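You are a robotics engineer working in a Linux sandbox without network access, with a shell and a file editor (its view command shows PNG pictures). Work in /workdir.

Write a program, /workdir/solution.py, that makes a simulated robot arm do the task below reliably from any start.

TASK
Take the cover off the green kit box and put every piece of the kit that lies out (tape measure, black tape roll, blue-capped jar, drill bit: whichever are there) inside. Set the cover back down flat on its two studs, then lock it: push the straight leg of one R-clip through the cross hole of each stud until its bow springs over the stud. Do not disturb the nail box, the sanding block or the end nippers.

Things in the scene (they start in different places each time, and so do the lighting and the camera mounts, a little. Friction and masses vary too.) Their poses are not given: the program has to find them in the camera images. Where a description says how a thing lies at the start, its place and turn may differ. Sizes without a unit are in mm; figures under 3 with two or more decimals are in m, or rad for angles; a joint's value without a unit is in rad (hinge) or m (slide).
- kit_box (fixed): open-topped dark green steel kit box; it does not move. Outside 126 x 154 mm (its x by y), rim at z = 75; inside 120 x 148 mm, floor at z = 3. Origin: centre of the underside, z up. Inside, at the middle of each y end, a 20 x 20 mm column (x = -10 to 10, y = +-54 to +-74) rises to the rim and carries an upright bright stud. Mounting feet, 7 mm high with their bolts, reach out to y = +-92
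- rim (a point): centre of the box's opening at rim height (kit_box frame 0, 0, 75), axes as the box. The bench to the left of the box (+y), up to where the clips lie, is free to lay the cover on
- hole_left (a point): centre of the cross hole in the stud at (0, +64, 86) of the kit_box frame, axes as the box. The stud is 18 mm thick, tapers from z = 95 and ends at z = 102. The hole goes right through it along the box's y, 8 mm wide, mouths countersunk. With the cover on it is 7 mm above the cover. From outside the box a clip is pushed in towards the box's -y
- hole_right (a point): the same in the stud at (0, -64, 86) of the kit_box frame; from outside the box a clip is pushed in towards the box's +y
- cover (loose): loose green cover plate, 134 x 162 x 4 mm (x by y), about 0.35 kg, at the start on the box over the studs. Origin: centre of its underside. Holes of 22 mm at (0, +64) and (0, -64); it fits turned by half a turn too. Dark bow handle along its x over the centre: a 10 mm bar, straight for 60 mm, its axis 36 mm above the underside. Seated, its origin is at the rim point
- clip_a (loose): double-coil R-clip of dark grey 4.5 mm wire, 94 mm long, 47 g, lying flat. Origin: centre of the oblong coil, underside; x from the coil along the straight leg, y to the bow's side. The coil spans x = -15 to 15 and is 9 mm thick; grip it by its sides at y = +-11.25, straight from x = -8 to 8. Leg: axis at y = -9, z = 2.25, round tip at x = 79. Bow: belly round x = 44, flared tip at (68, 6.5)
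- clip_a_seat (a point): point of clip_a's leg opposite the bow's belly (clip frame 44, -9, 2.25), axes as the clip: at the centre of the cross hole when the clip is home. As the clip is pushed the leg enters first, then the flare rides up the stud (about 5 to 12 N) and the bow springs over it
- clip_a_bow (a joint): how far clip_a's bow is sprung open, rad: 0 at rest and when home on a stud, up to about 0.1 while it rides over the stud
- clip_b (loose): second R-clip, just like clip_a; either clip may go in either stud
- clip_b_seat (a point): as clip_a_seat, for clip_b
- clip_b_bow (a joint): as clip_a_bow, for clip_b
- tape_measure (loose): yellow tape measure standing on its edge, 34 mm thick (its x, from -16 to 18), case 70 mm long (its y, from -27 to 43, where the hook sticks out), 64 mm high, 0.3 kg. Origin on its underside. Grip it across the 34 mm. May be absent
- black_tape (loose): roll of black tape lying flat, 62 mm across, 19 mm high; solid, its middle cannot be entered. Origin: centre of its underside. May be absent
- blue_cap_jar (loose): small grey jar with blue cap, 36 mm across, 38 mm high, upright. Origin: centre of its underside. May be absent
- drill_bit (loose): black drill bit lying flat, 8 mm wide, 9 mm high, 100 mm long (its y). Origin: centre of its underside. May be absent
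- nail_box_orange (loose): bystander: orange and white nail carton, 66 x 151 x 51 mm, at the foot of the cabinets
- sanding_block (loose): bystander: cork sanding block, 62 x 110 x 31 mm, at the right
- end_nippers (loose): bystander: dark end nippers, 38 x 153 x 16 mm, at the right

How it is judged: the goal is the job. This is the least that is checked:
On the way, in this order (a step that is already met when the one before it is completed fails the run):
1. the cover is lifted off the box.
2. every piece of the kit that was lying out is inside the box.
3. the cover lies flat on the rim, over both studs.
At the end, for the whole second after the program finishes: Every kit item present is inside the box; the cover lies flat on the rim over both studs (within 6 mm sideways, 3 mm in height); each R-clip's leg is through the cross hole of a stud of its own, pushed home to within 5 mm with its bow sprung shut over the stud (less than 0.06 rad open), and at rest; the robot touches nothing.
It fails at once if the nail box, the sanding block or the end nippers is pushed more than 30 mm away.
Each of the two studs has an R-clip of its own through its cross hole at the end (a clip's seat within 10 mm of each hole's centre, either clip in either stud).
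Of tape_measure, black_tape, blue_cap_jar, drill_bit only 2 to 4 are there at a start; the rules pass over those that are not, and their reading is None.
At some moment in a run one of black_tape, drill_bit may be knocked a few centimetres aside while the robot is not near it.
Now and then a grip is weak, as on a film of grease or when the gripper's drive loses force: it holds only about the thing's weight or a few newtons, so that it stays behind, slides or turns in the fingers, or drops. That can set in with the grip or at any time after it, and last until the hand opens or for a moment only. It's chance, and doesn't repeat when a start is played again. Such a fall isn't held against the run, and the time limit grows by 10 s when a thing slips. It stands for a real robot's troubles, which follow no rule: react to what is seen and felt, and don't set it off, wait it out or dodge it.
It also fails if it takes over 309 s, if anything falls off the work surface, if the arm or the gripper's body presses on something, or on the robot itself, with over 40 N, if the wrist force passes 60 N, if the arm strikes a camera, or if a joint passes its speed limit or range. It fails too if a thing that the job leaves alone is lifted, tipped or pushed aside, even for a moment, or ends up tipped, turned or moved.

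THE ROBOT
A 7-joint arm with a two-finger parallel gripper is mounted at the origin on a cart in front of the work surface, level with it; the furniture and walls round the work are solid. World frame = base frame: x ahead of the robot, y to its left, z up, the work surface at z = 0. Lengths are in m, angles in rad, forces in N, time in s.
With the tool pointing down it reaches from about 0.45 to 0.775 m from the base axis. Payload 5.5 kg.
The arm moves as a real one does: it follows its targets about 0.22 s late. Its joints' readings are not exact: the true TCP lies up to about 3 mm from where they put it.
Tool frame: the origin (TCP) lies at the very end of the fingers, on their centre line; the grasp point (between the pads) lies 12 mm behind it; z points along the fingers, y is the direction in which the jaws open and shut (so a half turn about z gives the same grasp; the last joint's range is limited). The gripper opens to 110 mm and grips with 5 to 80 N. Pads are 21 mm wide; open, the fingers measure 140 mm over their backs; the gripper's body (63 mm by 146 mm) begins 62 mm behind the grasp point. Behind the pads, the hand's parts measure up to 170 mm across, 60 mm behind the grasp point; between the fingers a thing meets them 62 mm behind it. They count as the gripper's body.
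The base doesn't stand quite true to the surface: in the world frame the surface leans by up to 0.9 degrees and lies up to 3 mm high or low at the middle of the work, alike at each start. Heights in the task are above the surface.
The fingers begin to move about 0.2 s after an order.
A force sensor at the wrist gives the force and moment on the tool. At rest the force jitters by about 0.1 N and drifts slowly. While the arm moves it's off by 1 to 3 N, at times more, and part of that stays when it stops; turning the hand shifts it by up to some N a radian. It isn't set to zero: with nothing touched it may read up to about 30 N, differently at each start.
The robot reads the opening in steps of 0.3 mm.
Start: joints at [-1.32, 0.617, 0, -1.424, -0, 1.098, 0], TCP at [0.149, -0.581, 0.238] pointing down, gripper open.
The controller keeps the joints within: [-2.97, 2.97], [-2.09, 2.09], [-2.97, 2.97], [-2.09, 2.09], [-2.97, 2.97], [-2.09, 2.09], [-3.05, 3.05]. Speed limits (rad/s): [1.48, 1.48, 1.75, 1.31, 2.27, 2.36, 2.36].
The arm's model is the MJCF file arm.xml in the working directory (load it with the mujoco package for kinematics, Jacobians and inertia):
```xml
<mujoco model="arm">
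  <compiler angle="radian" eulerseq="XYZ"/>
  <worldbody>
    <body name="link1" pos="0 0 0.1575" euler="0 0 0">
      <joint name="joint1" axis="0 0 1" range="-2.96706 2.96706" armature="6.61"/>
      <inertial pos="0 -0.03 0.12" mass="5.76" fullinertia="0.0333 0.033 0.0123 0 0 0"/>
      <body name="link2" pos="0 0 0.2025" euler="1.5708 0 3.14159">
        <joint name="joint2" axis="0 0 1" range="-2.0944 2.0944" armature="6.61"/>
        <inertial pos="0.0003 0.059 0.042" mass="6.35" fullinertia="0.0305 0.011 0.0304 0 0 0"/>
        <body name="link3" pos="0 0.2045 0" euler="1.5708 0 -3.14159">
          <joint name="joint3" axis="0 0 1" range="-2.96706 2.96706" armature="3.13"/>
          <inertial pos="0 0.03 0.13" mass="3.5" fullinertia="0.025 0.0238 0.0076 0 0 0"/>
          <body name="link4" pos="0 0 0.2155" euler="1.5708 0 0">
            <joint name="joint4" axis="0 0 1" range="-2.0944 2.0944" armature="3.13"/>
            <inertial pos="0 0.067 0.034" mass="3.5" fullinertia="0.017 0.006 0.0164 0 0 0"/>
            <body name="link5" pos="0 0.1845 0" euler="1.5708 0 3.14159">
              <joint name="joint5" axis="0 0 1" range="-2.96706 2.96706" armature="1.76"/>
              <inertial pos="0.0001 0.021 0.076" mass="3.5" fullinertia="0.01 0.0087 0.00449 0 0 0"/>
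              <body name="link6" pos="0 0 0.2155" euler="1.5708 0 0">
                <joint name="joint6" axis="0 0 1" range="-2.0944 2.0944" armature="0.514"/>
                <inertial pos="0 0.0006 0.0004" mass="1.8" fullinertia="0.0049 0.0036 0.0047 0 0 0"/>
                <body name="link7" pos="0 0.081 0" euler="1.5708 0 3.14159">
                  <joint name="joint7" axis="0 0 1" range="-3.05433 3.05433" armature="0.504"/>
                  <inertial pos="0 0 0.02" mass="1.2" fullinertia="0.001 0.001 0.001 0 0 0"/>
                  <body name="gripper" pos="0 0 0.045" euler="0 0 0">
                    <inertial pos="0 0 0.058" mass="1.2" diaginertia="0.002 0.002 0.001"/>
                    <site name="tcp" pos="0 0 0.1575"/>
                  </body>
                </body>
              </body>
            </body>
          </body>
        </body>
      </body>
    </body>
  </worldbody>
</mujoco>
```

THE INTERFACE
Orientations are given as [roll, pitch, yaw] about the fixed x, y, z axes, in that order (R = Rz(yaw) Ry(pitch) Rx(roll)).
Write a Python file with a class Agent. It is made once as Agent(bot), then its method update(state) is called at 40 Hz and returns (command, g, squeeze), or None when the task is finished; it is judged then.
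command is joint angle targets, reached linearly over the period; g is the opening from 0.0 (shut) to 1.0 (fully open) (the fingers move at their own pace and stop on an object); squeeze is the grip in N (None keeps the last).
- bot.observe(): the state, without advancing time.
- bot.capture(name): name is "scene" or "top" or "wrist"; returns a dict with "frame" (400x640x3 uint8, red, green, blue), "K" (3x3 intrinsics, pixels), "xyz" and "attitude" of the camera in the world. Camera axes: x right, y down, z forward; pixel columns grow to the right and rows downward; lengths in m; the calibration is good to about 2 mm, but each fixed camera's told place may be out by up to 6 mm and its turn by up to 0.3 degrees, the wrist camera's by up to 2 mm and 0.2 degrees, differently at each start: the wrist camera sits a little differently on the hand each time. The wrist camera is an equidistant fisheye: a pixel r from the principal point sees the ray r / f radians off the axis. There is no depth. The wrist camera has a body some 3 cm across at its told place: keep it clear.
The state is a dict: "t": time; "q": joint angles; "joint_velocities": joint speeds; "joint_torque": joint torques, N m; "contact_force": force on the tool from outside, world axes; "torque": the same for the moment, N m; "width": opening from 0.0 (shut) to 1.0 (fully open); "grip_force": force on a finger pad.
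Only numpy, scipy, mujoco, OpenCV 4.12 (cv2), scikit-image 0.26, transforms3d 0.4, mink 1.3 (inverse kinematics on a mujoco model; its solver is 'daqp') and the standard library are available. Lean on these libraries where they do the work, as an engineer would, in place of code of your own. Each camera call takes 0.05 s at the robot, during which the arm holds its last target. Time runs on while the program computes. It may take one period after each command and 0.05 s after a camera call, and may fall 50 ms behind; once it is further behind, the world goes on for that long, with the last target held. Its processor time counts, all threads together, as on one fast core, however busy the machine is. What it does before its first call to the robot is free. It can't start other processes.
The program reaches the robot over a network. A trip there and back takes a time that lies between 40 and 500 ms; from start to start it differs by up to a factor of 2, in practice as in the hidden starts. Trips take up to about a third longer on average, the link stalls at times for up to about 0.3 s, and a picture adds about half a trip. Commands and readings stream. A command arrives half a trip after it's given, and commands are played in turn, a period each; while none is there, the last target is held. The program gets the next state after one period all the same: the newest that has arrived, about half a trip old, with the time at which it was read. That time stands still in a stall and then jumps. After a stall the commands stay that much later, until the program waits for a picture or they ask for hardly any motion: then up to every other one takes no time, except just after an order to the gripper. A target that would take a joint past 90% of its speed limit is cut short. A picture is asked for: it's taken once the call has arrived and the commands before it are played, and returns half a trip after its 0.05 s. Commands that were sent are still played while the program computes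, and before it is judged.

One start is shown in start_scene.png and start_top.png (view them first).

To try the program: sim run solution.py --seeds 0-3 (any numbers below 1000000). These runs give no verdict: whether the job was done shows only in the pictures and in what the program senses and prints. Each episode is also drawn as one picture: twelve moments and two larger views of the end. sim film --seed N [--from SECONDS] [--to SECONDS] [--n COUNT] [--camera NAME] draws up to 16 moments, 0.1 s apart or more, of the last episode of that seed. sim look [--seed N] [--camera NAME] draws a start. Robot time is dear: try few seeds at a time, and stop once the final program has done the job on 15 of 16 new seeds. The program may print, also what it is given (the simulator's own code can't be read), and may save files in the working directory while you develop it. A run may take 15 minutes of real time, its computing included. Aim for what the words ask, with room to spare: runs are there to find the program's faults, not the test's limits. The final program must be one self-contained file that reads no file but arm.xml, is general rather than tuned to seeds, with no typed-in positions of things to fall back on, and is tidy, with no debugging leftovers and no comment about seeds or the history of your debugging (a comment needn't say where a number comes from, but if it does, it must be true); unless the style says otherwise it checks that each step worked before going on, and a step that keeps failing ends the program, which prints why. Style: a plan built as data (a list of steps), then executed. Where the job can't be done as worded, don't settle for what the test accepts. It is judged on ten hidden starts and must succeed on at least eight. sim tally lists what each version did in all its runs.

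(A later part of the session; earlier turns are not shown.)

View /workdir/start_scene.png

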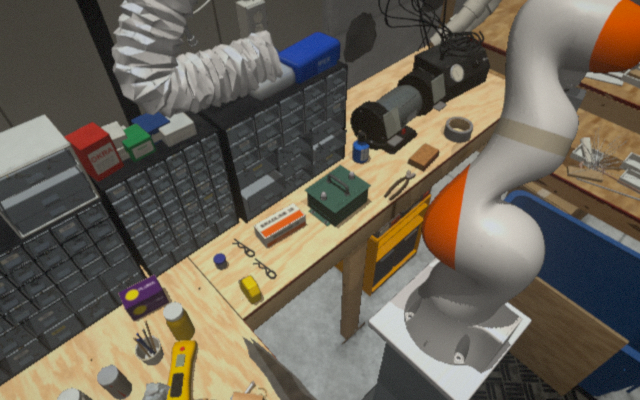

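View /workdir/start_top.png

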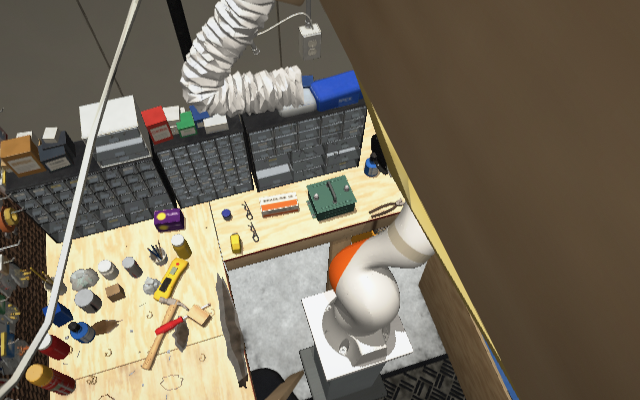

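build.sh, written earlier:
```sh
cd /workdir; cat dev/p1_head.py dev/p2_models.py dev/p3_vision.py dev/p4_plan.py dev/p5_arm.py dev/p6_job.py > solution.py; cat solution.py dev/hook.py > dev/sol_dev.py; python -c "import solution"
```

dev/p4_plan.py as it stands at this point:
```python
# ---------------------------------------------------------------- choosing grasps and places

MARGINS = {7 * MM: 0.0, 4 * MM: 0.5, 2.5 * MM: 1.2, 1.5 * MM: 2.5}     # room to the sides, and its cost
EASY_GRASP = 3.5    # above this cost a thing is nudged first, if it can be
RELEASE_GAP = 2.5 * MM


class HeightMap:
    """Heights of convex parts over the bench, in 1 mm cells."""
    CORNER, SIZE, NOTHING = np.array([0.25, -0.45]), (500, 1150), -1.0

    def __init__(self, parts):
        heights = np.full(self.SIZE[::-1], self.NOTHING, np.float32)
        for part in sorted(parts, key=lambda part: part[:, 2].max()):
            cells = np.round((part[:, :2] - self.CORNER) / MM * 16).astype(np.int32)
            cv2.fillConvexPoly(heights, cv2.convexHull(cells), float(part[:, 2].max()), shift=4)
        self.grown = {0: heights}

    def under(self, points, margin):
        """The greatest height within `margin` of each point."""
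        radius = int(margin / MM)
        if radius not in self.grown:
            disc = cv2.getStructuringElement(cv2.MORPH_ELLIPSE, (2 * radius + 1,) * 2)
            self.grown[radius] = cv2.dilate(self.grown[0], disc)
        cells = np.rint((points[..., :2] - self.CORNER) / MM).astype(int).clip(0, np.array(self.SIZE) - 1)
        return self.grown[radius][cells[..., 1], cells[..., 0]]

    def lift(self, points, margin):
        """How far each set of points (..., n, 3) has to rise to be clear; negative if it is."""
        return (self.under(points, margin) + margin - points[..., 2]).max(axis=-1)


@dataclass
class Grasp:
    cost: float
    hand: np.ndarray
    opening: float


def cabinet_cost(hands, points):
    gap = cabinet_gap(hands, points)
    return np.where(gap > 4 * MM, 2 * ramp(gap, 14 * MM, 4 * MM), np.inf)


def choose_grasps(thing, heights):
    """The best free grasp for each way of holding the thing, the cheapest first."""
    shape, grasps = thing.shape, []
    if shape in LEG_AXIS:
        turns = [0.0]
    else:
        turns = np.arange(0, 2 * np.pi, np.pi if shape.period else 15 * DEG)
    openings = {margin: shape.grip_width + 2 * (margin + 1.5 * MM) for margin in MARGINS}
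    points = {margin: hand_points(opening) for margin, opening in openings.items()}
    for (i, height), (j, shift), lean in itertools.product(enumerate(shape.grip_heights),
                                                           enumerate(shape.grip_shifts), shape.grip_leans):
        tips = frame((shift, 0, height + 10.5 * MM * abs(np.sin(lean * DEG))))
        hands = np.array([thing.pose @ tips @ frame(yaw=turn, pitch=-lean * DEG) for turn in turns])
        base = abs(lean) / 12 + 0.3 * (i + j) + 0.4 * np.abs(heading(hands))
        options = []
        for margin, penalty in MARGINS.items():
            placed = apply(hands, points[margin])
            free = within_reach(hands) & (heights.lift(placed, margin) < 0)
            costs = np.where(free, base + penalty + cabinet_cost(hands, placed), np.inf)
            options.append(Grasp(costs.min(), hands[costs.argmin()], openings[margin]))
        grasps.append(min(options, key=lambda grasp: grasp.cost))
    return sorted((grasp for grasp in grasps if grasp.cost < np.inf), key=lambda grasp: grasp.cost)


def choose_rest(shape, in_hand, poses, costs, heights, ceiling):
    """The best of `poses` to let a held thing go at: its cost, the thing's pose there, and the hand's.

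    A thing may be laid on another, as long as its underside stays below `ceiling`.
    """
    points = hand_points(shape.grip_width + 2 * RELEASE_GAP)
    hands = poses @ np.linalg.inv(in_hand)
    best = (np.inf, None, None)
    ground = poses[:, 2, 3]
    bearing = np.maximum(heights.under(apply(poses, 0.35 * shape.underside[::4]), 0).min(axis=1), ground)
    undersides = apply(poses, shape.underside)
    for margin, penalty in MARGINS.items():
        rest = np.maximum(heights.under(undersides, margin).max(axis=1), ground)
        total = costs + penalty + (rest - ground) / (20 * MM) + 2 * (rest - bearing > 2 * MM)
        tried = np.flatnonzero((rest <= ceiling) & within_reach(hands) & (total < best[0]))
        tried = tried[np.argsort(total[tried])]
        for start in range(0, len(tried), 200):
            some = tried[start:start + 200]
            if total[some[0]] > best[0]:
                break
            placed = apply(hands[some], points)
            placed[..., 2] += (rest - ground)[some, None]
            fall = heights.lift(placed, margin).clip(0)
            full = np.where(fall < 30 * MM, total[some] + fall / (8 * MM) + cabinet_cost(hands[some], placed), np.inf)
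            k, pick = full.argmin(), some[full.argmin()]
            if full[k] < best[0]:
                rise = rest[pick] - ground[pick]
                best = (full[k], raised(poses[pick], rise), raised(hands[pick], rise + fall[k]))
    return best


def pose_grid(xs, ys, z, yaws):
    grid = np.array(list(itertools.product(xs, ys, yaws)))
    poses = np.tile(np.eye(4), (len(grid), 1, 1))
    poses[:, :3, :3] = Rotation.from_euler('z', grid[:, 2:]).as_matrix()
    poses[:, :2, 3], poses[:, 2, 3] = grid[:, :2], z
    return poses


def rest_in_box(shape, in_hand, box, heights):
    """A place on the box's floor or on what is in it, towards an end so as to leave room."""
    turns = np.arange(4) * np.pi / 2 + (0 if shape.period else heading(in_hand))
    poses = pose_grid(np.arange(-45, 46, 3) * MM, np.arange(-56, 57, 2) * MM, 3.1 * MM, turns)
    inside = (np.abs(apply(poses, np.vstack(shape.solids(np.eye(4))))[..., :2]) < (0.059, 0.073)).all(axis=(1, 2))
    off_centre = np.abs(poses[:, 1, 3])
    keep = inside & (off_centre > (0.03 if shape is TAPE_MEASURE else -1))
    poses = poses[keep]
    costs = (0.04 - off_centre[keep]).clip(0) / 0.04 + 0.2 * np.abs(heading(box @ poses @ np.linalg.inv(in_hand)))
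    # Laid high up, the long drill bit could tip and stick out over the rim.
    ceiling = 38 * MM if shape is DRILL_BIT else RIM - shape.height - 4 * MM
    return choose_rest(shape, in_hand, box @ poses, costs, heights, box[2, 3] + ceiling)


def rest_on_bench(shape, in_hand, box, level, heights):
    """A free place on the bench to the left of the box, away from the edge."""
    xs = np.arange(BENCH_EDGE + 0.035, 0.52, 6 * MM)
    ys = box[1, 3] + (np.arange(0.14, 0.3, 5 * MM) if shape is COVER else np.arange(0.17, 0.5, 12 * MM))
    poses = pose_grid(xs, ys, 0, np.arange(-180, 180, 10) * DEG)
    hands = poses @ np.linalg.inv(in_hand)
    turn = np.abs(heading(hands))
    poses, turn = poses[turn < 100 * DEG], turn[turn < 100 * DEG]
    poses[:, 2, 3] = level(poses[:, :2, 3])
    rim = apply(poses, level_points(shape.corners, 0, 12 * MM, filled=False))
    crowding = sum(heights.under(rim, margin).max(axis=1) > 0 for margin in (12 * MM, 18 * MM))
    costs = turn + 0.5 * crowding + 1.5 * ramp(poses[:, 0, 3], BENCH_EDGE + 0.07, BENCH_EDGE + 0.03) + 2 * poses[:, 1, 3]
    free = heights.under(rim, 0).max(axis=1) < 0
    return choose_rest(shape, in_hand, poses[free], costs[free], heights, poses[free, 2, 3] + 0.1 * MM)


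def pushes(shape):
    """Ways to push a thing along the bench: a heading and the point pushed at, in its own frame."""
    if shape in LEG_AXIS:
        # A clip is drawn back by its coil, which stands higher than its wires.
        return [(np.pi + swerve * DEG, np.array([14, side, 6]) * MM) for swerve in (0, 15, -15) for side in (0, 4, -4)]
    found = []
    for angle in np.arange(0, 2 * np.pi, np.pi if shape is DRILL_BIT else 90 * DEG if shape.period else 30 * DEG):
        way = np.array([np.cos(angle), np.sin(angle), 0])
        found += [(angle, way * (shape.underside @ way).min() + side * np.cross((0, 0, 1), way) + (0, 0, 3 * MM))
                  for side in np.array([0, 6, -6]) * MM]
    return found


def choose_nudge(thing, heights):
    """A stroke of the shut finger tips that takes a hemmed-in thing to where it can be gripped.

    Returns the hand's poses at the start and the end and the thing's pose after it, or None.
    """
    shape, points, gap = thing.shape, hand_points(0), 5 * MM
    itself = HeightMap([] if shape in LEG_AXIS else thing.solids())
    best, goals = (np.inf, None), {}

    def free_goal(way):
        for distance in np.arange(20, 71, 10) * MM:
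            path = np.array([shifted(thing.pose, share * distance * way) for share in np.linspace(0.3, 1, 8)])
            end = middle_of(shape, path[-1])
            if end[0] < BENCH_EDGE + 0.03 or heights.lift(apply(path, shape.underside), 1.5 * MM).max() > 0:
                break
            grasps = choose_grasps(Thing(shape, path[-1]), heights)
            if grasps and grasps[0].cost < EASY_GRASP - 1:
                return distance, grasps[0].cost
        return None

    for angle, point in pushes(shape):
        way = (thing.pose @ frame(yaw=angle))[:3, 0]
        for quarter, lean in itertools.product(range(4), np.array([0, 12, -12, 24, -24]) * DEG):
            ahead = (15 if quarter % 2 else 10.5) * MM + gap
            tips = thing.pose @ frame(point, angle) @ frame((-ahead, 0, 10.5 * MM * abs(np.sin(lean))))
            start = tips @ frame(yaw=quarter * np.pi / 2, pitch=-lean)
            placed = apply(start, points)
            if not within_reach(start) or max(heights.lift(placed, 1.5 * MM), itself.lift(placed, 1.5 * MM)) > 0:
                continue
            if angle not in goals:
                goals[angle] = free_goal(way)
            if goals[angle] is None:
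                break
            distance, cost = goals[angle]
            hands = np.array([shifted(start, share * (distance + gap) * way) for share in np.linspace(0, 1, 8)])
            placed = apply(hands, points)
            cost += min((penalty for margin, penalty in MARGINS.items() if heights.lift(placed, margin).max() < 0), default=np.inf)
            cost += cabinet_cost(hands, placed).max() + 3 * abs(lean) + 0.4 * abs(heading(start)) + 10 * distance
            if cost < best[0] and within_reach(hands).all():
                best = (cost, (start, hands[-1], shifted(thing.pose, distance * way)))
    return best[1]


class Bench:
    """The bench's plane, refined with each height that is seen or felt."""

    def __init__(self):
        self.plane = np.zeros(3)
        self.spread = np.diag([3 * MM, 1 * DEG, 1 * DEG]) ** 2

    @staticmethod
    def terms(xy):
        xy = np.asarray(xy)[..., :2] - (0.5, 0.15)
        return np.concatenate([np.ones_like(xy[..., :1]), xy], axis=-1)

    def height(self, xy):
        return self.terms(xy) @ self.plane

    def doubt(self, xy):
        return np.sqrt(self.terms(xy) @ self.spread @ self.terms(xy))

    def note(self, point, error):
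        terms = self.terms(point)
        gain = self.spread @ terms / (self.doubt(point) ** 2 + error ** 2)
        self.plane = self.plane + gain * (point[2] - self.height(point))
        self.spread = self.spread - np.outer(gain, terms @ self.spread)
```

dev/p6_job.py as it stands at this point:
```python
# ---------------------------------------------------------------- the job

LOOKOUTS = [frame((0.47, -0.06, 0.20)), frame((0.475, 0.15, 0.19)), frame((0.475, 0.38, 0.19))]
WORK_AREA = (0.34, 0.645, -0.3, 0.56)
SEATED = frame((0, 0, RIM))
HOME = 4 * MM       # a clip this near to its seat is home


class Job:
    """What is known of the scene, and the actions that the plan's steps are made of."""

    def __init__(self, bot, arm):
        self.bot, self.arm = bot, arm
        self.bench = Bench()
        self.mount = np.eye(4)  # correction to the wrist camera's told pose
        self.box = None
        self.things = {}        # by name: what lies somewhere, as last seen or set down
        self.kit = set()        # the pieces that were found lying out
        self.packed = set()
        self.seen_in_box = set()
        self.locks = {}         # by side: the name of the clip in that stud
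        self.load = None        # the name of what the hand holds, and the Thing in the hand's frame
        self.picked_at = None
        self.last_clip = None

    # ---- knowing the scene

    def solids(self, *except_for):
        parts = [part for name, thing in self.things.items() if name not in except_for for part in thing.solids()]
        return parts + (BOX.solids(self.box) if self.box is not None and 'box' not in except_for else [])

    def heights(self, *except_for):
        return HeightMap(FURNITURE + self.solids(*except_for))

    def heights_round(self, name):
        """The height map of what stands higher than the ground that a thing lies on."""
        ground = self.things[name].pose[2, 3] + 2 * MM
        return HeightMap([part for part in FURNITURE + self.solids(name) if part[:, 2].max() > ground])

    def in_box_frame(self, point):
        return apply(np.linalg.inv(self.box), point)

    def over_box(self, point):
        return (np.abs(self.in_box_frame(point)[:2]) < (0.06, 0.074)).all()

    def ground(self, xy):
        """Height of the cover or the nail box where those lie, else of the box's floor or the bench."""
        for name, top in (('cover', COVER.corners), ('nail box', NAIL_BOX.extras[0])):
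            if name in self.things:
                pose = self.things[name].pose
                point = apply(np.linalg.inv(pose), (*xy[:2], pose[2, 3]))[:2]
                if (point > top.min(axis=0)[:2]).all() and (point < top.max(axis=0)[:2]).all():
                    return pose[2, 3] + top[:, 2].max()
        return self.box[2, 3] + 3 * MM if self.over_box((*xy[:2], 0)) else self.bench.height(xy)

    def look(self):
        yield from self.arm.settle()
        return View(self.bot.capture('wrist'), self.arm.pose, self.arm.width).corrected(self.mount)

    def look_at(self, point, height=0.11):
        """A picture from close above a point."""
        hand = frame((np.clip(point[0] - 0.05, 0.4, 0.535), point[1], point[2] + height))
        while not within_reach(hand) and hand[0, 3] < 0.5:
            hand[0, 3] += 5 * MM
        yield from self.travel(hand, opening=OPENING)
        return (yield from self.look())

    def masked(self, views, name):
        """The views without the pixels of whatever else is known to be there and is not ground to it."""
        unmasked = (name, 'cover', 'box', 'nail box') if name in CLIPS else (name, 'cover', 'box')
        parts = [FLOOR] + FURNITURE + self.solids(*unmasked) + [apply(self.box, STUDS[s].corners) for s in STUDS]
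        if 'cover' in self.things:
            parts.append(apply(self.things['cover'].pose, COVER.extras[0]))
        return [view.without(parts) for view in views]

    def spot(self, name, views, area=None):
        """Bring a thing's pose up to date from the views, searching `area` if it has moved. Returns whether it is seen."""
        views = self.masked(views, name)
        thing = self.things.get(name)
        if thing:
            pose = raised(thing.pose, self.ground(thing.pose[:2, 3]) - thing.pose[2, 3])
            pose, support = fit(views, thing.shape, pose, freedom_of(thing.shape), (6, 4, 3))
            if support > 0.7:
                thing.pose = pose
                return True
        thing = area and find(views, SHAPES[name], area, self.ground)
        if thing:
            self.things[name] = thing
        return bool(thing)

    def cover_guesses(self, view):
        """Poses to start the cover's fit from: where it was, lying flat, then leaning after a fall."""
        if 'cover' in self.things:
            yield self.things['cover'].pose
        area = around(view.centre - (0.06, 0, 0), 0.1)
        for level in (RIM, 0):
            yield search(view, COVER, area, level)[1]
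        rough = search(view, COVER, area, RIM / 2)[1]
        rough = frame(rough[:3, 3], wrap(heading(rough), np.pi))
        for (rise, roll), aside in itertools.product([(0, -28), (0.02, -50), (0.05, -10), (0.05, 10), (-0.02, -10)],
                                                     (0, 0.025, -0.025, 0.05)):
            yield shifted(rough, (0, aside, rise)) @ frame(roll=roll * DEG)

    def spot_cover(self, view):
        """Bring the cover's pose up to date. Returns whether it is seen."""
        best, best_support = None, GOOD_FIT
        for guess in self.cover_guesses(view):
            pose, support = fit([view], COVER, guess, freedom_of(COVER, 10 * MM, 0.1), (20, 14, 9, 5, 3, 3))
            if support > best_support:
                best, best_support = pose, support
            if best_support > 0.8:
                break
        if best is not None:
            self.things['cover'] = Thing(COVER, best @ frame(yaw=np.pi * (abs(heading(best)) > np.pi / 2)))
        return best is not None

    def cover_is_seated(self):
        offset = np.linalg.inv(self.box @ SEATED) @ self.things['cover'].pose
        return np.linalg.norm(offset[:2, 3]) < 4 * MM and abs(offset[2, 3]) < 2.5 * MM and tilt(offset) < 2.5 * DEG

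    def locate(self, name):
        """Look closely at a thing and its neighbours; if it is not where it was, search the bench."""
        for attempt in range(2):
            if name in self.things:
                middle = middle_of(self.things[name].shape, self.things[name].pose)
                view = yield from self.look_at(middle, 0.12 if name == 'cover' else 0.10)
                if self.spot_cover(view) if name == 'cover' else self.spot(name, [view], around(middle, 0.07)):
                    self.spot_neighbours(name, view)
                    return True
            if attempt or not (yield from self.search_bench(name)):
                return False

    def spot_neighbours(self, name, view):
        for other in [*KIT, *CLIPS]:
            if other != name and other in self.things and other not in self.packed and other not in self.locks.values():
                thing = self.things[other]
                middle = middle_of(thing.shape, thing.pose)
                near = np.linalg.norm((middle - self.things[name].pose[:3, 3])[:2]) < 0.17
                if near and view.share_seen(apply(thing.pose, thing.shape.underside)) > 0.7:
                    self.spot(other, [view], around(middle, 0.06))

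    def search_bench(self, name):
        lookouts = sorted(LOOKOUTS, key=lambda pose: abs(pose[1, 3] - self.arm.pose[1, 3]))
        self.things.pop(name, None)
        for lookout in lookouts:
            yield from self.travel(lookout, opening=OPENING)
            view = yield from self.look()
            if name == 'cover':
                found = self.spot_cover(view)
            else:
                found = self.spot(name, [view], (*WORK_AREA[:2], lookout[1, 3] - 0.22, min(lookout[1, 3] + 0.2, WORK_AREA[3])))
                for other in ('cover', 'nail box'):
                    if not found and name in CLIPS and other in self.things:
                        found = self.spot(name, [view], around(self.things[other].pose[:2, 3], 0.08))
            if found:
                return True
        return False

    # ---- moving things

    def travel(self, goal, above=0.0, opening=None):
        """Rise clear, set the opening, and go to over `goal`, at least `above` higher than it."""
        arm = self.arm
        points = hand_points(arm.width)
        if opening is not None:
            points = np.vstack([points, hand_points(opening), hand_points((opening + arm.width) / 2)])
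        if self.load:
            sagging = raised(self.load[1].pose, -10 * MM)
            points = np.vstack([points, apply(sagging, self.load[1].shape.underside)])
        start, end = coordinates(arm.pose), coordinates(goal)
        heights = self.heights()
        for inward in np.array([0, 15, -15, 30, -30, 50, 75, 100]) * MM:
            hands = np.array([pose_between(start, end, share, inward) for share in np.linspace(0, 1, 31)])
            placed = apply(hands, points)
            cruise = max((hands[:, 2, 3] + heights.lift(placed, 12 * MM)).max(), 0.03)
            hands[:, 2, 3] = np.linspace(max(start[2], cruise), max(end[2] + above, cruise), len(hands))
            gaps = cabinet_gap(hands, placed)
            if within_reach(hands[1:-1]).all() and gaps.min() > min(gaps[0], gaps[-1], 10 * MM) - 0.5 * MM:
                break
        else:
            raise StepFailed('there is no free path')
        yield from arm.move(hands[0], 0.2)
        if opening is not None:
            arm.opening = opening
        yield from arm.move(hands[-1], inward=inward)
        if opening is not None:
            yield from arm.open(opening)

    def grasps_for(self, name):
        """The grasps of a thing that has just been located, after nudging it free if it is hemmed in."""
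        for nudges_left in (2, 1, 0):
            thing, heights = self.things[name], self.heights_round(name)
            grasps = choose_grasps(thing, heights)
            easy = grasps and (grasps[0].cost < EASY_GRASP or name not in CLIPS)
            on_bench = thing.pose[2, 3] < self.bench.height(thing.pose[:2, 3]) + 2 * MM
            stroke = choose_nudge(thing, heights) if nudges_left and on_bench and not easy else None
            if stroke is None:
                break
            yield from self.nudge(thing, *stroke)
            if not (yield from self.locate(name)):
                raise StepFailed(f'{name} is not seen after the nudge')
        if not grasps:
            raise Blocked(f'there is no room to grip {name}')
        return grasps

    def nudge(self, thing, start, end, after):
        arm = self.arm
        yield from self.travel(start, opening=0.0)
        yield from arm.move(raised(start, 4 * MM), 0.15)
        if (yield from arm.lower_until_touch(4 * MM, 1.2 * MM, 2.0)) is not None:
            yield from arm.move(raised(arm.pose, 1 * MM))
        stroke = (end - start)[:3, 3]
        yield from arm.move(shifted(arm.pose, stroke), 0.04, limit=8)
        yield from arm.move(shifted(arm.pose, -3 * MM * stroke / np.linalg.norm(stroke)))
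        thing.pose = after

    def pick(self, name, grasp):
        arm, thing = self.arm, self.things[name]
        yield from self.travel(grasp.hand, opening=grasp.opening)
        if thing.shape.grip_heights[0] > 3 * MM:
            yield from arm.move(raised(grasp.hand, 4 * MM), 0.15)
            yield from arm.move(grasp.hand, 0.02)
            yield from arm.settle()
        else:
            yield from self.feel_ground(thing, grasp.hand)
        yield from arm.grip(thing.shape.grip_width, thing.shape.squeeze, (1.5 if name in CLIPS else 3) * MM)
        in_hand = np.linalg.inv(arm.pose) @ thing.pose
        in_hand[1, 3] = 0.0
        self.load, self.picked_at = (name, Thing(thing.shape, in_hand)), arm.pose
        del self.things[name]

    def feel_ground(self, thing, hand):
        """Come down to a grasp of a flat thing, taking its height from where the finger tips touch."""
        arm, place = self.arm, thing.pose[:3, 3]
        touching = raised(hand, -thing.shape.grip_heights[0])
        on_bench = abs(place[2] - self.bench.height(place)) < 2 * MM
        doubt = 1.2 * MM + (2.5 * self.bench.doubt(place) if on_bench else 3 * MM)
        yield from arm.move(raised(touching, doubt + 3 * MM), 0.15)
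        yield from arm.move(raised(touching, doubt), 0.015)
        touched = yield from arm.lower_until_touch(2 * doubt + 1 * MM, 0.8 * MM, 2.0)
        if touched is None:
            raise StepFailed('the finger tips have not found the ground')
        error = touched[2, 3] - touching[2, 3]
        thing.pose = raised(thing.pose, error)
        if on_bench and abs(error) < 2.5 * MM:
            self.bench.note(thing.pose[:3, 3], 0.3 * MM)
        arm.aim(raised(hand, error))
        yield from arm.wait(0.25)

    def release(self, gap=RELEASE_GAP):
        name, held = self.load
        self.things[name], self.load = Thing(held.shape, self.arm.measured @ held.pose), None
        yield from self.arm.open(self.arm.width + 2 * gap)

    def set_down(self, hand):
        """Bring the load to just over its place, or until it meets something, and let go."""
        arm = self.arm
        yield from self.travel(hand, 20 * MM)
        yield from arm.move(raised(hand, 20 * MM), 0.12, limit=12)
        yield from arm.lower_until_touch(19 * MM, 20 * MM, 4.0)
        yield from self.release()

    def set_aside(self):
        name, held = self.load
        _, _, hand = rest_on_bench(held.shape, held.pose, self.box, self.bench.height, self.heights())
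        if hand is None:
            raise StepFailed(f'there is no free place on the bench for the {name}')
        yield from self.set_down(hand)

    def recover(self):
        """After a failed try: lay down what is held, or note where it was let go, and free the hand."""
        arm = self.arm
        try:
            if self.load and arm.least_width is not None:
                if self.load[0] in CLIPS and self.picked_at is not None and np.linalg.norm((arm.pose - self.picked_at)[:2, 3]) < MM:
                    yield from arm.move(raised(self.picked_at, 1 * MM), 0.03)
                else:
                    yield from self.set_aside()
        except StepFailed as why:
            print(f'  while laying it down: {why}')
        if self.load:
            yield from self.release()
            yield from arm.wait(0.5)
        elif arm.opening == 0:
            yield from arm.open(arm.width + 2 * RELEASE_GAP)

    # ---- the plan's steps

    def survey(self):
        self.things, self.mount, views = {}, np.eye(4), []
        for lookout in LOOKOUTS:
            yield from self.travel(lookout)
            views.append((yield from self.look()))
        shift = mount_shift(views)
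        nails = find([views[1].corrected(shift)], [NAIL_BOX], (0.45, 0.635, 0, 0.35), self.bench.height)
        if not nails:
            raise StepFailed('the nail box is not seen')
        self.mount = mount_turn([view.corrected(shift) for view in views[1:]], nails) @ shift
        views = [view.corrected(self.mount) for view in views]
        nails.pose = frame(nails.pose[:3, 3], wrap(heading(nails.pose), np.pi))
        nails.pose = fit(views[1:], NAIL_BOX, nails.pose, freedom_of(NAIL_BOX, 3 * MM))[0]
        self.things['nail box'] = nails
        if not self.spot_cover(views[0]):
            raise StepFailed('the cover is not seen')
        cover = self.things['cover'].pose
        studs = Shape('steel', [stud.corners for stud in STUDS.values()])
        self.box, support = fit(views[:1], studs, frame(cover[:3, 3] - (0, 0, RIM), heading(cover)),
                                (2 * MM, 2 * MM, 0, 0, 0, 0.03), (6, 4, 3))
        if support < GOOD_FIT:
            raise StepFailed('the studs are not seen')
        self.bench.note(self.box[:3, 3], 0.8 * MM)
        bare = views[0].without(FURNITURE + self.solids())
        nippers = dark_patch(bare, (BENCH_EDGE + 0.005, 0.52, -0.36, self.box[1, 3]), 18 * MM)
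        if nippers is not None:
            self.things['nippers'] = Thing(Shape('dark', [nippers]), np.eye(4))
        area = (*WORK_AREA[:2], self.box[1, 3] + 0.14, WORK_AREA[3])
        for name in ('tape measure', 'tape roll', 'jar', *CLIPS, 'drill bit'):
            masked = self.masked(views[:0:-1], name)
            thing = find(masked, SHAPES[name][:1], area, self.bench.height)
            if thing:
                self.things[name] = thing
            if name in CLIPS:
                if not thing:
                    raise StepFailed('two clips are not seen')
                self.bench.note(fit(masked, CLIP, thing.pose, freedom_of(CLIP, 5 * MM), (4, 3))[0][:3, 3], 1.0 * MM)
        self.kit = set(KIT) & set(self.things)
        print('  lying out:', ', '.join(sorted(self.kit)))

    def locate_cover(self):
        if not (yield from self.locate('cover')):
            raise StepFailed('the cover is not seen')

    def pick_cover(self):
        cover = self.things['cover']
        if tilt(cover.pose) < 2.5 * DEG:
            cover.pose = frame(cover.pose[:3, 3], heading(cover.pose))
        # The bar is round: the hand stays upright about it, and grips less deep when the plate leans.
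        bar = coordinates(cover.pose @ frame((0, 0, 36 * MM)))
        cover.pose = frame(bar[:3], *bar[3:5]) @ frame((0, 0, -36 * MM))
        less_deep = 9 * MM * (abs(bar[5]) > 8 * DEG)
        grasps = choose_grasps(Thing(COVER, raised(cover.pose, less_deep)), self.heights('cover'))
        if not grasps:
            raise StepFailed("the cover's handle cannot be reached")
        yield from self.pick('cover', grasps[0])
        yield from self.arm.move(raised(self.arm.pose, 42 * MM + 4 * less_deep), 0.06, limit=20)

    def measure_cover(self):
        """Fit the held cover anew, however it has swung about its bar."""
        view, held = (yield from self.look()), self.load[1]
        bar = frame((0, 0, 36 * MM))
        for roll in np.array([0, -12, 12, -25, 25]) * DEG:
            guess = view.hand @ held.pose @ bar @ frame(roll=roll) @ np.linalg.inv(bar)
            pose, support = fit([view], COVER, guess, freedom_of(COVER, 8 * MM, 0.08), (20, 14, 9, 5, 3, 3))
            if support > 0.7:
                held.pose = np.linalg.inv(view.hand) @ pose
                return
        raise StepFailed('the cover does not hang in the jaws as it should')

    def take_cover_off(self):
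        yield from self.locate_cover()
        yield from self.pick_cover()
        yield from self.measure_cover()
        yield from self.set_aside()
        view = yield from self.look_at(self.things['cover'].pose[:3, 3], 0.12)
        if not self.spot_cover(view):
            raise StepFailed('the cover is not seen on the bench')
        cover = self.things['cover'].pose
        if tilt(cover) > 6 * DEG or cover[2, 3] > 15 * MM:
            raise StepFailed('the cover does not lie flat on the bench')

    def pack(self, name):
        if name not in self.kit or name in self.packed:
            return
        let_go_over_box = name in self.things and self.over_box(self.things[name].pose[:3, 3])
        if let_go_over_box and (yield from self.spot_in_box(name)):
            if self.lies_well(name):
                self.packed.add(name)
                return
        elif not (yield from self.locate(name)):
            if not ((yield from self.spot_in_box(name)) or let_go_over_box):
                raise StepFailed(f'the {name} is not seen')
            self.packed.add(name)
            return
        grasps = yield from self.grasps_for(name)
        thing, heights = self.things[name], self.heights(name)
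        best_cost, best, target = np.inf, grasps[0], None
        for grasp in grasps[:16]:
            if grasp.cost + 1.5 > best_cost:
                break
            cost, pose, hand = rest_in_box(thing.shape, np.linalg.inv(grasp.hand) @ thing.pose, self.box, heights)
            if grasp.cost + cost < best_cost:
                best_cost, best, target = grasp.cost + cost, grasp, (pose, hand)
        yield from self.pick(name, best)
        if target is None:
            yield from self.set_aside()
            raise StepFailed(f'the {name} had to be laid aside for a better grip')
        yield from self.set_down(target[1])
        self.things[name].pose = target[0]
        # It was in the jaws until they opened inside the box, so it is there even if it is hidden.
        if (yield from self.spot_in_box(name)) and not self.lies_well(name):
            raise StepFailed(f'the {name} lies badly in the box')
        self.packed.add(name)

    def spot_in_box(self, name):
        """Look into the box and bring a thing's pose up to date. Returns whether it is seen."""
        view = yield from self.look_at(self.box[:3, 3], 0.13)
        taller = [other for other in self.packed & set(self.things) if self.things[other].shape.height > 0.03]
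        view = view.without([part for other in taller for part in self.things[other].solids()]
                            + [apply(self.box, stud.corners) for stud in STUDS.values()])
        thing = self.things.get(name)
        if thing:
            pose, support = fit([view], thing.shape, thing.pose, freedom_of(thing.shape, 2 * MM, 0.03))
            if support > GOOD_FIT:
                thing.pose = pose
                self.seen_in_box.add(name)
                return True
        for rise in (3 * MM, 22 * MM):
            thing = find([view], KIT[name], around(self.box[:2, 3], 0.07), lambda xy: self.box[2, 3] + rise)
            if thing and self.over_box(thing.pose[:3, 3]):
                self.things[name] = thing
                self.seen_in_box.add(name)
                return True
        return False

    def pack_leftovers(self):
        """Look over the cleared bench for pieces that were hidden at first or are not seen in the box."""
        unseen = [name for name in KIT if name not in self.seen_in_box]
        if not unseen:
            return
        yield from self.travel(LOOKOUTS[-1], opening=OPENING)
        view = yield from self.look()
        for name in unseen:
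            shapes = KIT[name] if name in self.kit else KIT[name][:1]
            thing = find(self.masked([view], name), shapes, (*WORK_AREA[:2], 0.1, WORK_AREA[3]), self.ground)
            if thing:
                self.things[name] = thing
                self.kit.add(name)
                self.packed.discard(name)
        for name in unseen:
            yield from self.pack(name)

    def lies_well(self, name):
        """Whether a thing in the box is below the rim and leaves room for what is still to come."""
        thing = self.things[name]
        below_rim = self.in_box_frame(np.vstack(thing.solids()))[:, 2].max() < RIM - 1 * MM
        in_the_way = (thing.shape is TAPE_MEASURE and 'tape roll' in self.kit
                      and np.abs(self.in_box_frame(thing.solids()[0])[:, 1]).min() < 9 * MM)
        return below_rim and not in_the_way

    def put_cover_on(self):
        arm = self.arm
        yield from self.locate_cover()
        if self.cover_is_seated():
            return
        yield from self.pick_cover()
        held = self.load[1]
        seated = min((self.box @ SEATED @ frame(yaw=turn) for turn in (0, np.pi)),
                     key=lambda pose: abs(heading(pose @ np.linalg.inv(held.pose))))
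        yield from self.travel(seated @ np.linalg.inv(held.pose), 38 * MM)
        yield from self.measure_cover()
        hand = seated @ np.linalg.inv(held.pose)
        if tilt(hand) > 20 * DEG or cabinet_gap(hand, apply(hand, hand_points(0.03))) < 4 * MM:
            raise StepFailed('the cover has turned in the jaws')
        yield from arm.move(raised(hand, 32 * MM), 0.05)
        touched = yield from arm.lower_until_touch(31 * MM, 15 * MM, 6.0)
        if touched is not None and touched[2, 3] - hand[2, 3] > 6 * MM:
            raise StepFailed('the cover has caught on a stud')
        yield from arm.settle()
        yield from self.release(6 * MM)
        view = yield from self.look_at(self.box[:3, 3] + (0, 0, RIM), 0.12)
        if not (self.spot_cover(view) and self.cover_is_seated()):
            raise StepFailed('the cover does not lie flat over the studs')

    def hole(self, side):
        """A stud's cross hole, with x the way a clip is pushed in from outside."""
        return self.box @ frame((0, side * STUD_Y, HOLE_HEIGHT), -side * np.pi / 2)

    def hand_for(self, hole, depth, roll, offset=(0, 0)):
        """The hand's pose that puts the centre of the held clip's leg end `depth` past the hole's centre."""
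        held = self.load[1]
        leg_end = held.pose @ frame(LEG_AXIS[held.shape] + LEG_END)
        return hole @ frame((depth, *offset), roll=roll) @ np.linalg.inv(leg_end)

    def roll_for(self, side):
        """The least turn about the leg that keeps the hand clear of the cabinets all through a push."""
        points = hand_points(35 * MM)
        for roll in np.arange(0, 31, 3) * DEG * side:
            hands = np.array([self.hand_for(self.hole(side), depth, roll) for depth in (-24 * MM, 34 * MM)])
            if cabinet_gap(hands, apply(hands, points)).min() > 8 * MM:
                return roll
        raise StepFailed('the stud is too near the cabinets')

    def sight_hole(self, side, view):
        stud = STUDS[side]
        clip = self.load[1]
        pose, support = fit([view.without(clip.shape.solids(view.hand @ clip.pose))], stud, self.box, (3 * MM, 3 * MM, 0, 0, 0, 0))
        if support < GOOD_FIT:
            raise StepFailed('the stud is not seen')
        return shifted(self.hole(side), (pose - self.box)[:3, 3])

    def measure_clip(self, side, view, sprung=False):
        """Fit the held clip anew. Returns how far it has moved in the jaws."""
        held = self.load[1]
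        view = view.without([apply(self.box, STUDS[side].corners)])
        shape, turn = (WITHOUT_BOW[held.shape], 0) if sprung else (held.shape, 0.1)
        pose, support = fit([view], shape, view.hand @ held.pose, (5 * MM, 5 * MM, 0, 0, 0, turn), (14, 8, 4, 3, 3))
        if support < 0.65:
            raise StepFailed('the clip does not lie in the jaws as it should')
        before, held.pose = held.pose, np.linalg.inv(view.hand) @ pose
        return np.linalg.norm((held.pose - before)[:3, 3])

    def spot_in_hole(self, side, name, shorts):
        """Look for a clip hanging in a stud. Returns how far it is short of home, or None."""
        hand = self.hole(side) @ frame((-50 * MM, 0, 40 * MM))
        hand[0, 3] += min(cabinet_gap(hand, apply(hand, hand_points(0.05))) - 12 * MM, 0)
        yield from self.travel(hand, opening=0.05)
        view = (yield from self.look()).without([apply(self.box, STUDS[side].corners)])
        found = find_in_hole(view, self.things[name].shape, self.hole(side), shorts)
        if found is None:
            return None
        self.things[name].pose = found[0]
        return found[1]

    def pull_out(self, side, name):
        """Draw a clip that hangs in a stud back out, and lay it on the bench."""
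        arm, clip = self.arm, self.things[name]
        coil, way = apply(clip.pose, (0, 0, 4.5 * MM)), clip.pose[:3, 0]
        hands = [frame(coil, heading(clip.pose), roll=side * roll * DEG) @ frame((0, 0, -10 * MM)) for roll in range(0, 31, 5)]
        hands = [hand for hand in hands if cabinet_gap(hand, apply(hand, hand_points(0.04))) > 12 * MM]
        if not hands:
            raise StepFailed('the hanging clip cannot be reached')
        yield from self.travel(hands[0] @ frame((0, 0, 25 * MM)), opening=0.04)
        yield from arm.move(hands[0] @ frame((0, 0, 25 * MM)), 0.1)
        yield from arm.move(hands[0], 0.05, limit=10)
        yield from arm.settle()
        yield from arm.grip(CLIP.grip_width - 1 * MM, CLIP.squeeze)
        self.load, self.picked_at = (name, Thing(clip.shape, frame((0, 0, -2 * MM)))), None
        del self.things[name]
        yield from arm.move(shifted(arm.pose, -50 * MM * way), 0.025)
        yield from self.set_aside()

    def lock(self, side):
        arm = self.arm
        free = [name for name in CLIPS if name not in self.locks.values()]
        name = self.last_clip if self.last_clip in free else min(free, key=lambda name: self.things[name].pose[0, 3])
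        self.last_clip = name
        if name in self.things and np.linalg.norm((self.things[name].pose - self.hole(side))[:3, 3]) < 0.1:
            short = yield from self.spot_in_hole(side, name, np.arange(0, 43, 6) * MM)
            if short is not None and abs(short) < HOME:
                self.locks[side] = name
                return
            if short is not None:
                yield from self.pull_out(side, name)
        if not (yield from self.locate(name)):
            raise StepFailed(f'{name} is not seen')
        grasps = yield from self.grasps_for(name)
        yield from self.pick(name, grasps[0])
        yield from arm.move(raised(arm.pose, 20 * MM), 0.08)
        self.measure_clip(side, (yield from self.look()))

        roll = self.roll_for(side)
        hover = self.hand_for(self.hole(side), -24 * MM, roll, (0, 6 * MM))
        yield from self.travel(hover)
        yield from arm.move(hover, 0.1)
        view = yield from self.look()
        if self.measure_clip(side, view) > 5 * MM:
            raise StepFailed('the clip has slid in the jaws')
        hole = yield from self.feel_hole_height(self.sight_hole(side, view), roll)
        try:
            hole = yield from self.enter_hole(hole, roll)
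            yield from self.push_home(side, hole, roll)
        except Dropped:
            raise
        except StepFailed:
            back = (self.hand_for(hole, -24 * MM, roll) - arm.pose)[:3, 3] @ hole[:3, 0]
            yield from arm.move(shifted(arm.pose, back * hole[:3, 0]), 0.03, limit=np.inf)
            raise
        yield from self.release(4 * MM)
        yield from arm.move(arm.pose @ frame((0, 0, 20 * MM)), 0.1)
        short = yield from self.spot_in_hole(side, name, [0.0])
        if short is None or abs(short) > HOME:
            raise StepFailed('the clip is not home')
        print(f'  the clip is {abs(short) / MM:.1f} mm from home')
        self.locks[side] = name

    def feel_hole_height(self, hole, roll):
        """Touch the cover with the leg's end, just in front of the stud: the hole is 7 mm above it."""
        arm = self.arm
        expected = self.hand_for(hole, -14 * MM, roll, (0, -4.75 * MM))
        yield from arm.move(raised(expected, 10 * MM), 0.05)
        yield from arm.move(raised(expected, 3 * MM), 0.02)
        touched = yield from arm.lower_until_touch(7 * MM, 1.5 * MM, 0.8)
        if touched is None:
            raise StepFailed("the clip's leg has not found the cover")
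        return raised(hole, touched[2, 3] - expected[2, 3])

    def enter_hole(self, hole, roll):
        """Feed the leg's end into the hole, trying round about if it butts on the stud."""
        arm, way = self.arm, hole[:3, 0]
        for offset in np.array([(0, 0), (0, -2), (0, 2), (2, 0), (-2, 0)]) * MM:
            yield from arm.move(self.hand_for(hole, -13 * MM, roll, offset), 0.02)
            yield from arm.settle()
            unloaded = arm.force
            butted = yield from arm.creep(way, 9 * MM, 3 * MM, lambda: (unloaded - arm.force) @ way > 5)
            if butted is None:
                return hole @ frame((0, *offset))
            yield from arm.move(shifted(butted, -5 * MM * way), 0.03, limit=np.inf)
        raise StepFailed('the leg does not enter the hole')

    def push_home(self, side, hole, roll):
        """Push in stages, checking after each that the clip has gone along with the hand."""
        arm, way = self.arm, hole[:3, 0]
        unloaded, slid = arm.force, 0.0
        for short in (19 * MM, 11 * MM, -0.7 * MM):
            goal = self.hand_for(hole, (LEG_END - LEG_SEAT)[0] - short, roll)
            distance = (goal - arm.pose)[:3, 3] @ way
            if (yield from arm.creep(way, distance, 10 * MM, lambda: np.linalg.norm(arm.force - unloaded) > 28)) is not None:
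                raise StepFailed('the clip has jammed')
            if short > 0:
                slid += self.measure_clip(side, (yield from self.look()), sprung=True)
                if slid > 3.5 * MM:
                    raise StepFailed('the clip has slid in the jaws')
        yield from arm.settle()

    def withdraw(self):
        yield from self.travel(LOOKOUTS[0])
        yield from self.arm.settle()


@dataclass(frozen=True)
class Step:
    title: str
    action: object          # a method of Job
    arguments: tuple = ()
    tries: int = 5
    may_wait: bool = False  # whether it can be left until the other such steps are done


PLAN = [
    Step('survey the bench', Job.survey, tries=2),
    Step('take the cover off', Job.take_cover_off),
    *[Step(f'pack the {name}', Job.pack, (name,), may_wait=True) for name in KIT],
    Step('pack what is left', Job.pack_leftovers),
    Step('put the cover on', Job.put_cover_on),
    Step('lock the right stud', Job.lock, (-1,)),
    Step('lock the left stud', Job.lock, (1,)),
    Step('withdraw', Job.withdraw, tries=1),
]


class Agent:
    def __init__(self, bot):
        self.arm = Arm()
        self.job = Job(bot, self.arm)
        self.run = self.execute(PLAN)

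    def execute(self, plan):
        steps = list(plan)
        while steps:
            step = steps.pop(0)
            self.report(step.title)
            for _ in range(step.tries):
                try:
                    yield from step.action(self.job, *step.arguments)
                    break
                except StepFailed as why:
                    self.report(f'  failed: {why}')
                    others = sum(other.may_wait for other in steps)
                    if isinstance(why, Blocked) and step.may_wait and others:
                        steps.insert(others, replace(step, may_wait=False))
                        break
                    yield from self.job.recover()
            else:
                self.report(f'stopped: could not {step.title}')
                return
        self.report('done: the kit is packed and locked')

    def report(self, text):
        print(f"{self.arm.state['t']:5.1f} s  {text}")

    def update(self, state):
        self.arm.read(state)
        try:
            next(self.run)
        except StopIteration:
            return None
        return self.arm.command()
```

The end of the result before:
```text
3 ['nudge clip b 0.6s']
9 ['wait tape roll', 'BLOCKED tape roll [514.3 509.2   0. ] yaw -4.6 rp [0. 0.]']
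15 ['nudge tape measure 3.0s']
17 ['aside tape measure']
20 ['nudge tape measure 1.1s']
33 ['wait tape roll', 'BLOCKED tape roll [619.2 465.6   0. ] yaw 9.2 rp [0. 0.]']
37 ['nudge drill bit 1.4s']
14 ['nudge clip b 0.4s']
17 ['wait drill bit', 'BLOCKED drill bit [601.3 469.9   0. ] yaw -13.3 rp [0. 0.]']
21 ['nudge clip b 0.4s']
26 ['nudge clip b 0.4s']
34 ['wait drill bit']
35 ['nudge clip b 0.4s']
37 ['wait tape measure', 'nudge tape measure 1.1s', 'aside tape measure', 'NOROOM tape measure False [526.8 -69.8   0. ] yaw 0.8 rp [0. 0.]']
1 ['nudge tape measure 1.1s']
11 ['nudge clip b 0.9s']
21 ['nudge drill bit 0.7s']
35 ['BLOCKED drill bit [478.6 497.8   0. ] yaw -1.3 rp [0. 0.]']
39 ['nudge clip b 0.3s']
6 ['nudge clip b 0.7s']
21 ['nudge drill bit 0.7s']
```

```bash
cd /workdir; python - <<'E'
def sub(s,a,b):
    assert a in s,a
    return s.replace(a,b)
s=open('dev/p4_plan.py').read()
s=sub(s,"def rest_in_box(shape, in_hand, box, heights):","def rest_in_box(shape, in_hand, box, heights, right_at_end=False):")
s=sub(s,"(0.03 if shape is TAPE_MEASURE else -1)","(0.03 if right_at_end else -1)")
open('dev/p4_plan.py','w').write(s)
s=open('dev/p6_job.py').read()
s=sub(s,"            cost, pose, hand = rest_in_box(thing.shape, np.linalg.inv(grasp.hand) @ thing.pose, self.box, heights)\n",
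"            in_hand = np.linalg.inv(grasp.hand) @ thing.pose\n            cost, pose, hand = rest_in_box(thing.shape, in_hand, self.box, heights, self.must_leave_room(thing))\n")
a=s.index("    def lies_well("); b=s.index("    def put_cover_on")
s=s[:a]+'''    def must_leave_room(self, thing):
        """The tape roll fits beside the standing tape measure only if that is right at one end of the box."""
        return thing.shape is TAPE_MEASURE and 'tape roll' in self.kit - self.packed

    def lies_well(self, name):
        """Whether a thing in the box is below the rim and leaves room for what is still to come."""
        thing = self.things[name]
        below_rim = self.in_box_frame(np.vstack(thing.solids()))[:, 2].max() < RIM - 1 * MM
        in_the_way = self.must_leave_room(thing) and abs(self.in_box_frame(thing.pose[:3, 3])[1]) < 26 * MM
        return below_rim and not in_the_way

'''+s[b:]
open('dev/p6_job.py','w').write(s)
E
cat > dev/inject.py <<'E'


# ---- test-only faults
_up2=Agent.update; ST=dict(n=0,weak=None)
def up2(self,st):
    r=_up2(self,st); J=self.job
    if r is None: return r
    if J.load is None: ST['weak']=None
    if FAULTS and J.load and J.arm.least_width and ST['n']==0:
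        name,cond,kind=FAULTS[0]
        p=J.in_box_frame(J.arm.pose[:3,3])*1e3
        if J.load[0].startswith(name) and cond(p,J):
            FAULTS.pop(0); print('%5.1f s  INJECT'%st['t'],name,kind,p.round())
            if kind=='drop': ST['n']=16; ST['g']=st['width']+.15
            else: ST['weak']=kind
    if ST['n']: ST['n']-=1; return r[0],min(ST['g'],1),r[2]
    if ST['weak']: return r[0],r[1],ST['weak']
    return r
Agent.update=up2
def keep(*words): PLAN[:]=[s for s in PLAN if any(w in s.title for w in words)]
E
cat >> dev/build.sh <<'E'
mk(){ (cat dev/sol_dev.py dev/inject.py; echo "$2") > dev/test_$1.py; }
mk cover "keep('survey','cover'); FAULTS=[('cover',lambda p,J:p[1]>60,'drop'),('cover',lambda p,J:p[1]<30 and p[2]>110 and 'on' in CUR[0].split(),'drop')]
CUR=['']; _rep=Agent.report
def rep(s,t):
    if not t.startswith(' '): CUR[0]=t
    _rep(s,t)
Agent.report=rep"
mk hang "keep('survey','lock'); FAULTS=[('clip',lambda p,J:-124<p[1]<-100 and p[2]<90,'drop'),('clip',lambda p,J:100<p[1]<135 and p[2]<95 and J.locks,5.0)]"
mk fall "keep('survey','lock'); FAULTS=[('clip',lambda p,J:p[1]<-140 and p[2]<95,'drop'),('clip',lambda p,J:p[1]<165 and 70<p[2]<100 and J.locks and abs(heading(J.arm.pose))>1.2,'drop')]"
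mk items "keep('survey','cover off','pack'); FAULTS=[('tape m',lambda p,J:p[1]<200 and p[2]>100,'drop'),('tape roll',lambda p,J:p[1]<40 and p[2]>80,'drop'),('drill',lambda p,J:p[1]<130 and p[2]>80,'drop'),('jar',lambda p,J:p[1]<300 and p[2]>80,'drop')]"
E
sh dev/build.sh; mv data/run_* data/old
sim run dev/test_cover.py --seeds 5 > /tmp/a.txt & sleep 2; sim run dev/test_hang.py --seeds 7 > /tmp/b.txt & sleep 2; sim run dev/test_fall.py --seeds 4 > /tmp/c.txt & sleep 2; sim run dev/test_items.py --seeds 1 > /tmp/d.txt; wait; cat /tmp/[abcd].txt
```

```text
seed 5: ran (56.54 s, 4.18 s of it while the program computed)
  peaks (forces smoothed over 0.04 s; joint_speed as a share of its limit): {'wrist_N': 3.82, 'joint_speed': 0.44}
  printed:
      0.0 s  survey the bench
      lying out: tape measure, tape roll
      8.2 s  take the cover off
     19.9 s  INJECT cover drop [-33.  60. 141.]
     20.8 s    failed: the thing has slipped out of the jaws
     34.7 s    failed: the jaws have shut to 0.6 mm, not 10.0 mm
     41.2 s    failed: the jaws have shut to 0.6 mm, not 10.0 mm
     47.9 s    failed: the jaws have shut to 0.6 mm, not 10.0 mm
     54.4 s    failed: the jaws have shut to 0.6 mm, not 10.0 mm
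     55.0 s  stopped: could not take the cover off
    TAG 31964527 mount [-1.9  0.6  0.8] yaw -0.5 rp [0. 0.] box [506.2 -68.8  -0.5] yaw -14.1 rp [0. 0.]
seed 5 drawn, picture: /workdir/pics/film_26_5.png
1 run
seed 7: ran (127.77 s, 5.01 s of it while the program computed)
  peaks (forces smoothed over 0.04 s; joint_speed as a share of its limit): {'wrist_N': 11.46, 'joint_speed': 0.71}
  printed:
      0.0 s  survey the bench
      lying out: drill bit, tape measure, tape roll
      8.2 s  lock the right stud
     39.2 s  INJECT clip drop [  -8. -124.   84.]
     40.1 s    failed: the thing has slipped out of the jaws
      the clip is 0.1 mm from home
     89.4 s  lock the left stud
    117.2 s  INJECT clip 5.0 [  8. 135.  88.]
      the clip is 1.6 mm from home
    125.9 s  done: the kit is packed and locked
    TAG 31966748 mount [-0.5 -0.4 -0.6] yaw -0.7 rp [0. 0.] box [527.9 -61.   -1. ] yaw -15.4 rp [0. 0.]
seed 7 drawn, picture: /workdir/pics/film_27_7.png
1 run
seed 4: ran (36.29 s, 4.75 s of it while the program computed)
  peaks (forces smoothed over 0.04 s; joint_speed as a share of its limit): {'wrist_N': 9.51, 'joint_speed': 0.63}
  printed:
      0.0 s  survey the bench
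      lying out: drill bit, jar
      8.3 s  lock the right stud
     25.5 s  INJECT clip drop [  -9. -165.   95.]
     26.3 s    failed: the clip does not lie in the jaws as it should
      while laying it down: the thing has slipped out of the jaws
     31.3 s    failed: there is no room to grip clip b
     33.3 s    failed: there is no room to grip clip b
     34.0 s    failed: there is no room to grip clip b
     34.6 s    failed: there is no room to grip clip b
     34.6 s  stopped: could not lock the right stud
    TAG 31968805 mount [-0.9  0.3  1.4] yaw -0.7 rp [0. 0.] box [482.8 -57.5  -0.3] yaw -18.7 rp [0. 0.]
seed 4 drawn, picture: /workdir/pics/film_28_4.png
1 run
seed 1: ran (147.13 s, 13.02 s of it while the program computed)
  peaks (forces smoothed over 0.04 s; joint_speed as a share of its limit): {'wrist_N': 32.95, 'joint_speed': 0.78}
  printed:
      0.0 s  survey the bench
      lying out: drill bit, jar, tape measure, tape roll
      8.1 s  take the cover off
     27.2 s  pack the tape measure
     34.8 s  INJECT tape m drop [-73. 194. 154.]
     35.7 s    failed: the thing has slipped out of the jaws
     60.6 s    failed: the tape measure lies badly in the box
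     71.2 s  pack the tape roll
     82.1 s  INJECT tape roll drop [  1.  39. 134.]
     83.1 s    failed: the thing has slipped out of the jaws
     87.3 s  pack the drill bit
    103.5 s  INJECT drill drop [ -6. 125. 124.]
    104.4 s    failed: the thing has slipped out of the jaws
    107.0 s  pack the jar
    117.8 s  INJECT jar drop [ -3. 294. 144.]
    118.8 s    failed: the thing has slipped out of the jaws
    145.5 s  pack what is left
    145.5 s  done: the kit is packed and locked
    TAG 31971600 mount [ 0.2 -1.1 -0.6] yaw -0.7 rp [0. 0.] box [531.7 -38.5  -1. ] yaw 0.3 rp [0. 0.]
seed 1 drawn, picture: /workdir/pics/film_29_1.png
1 run
```

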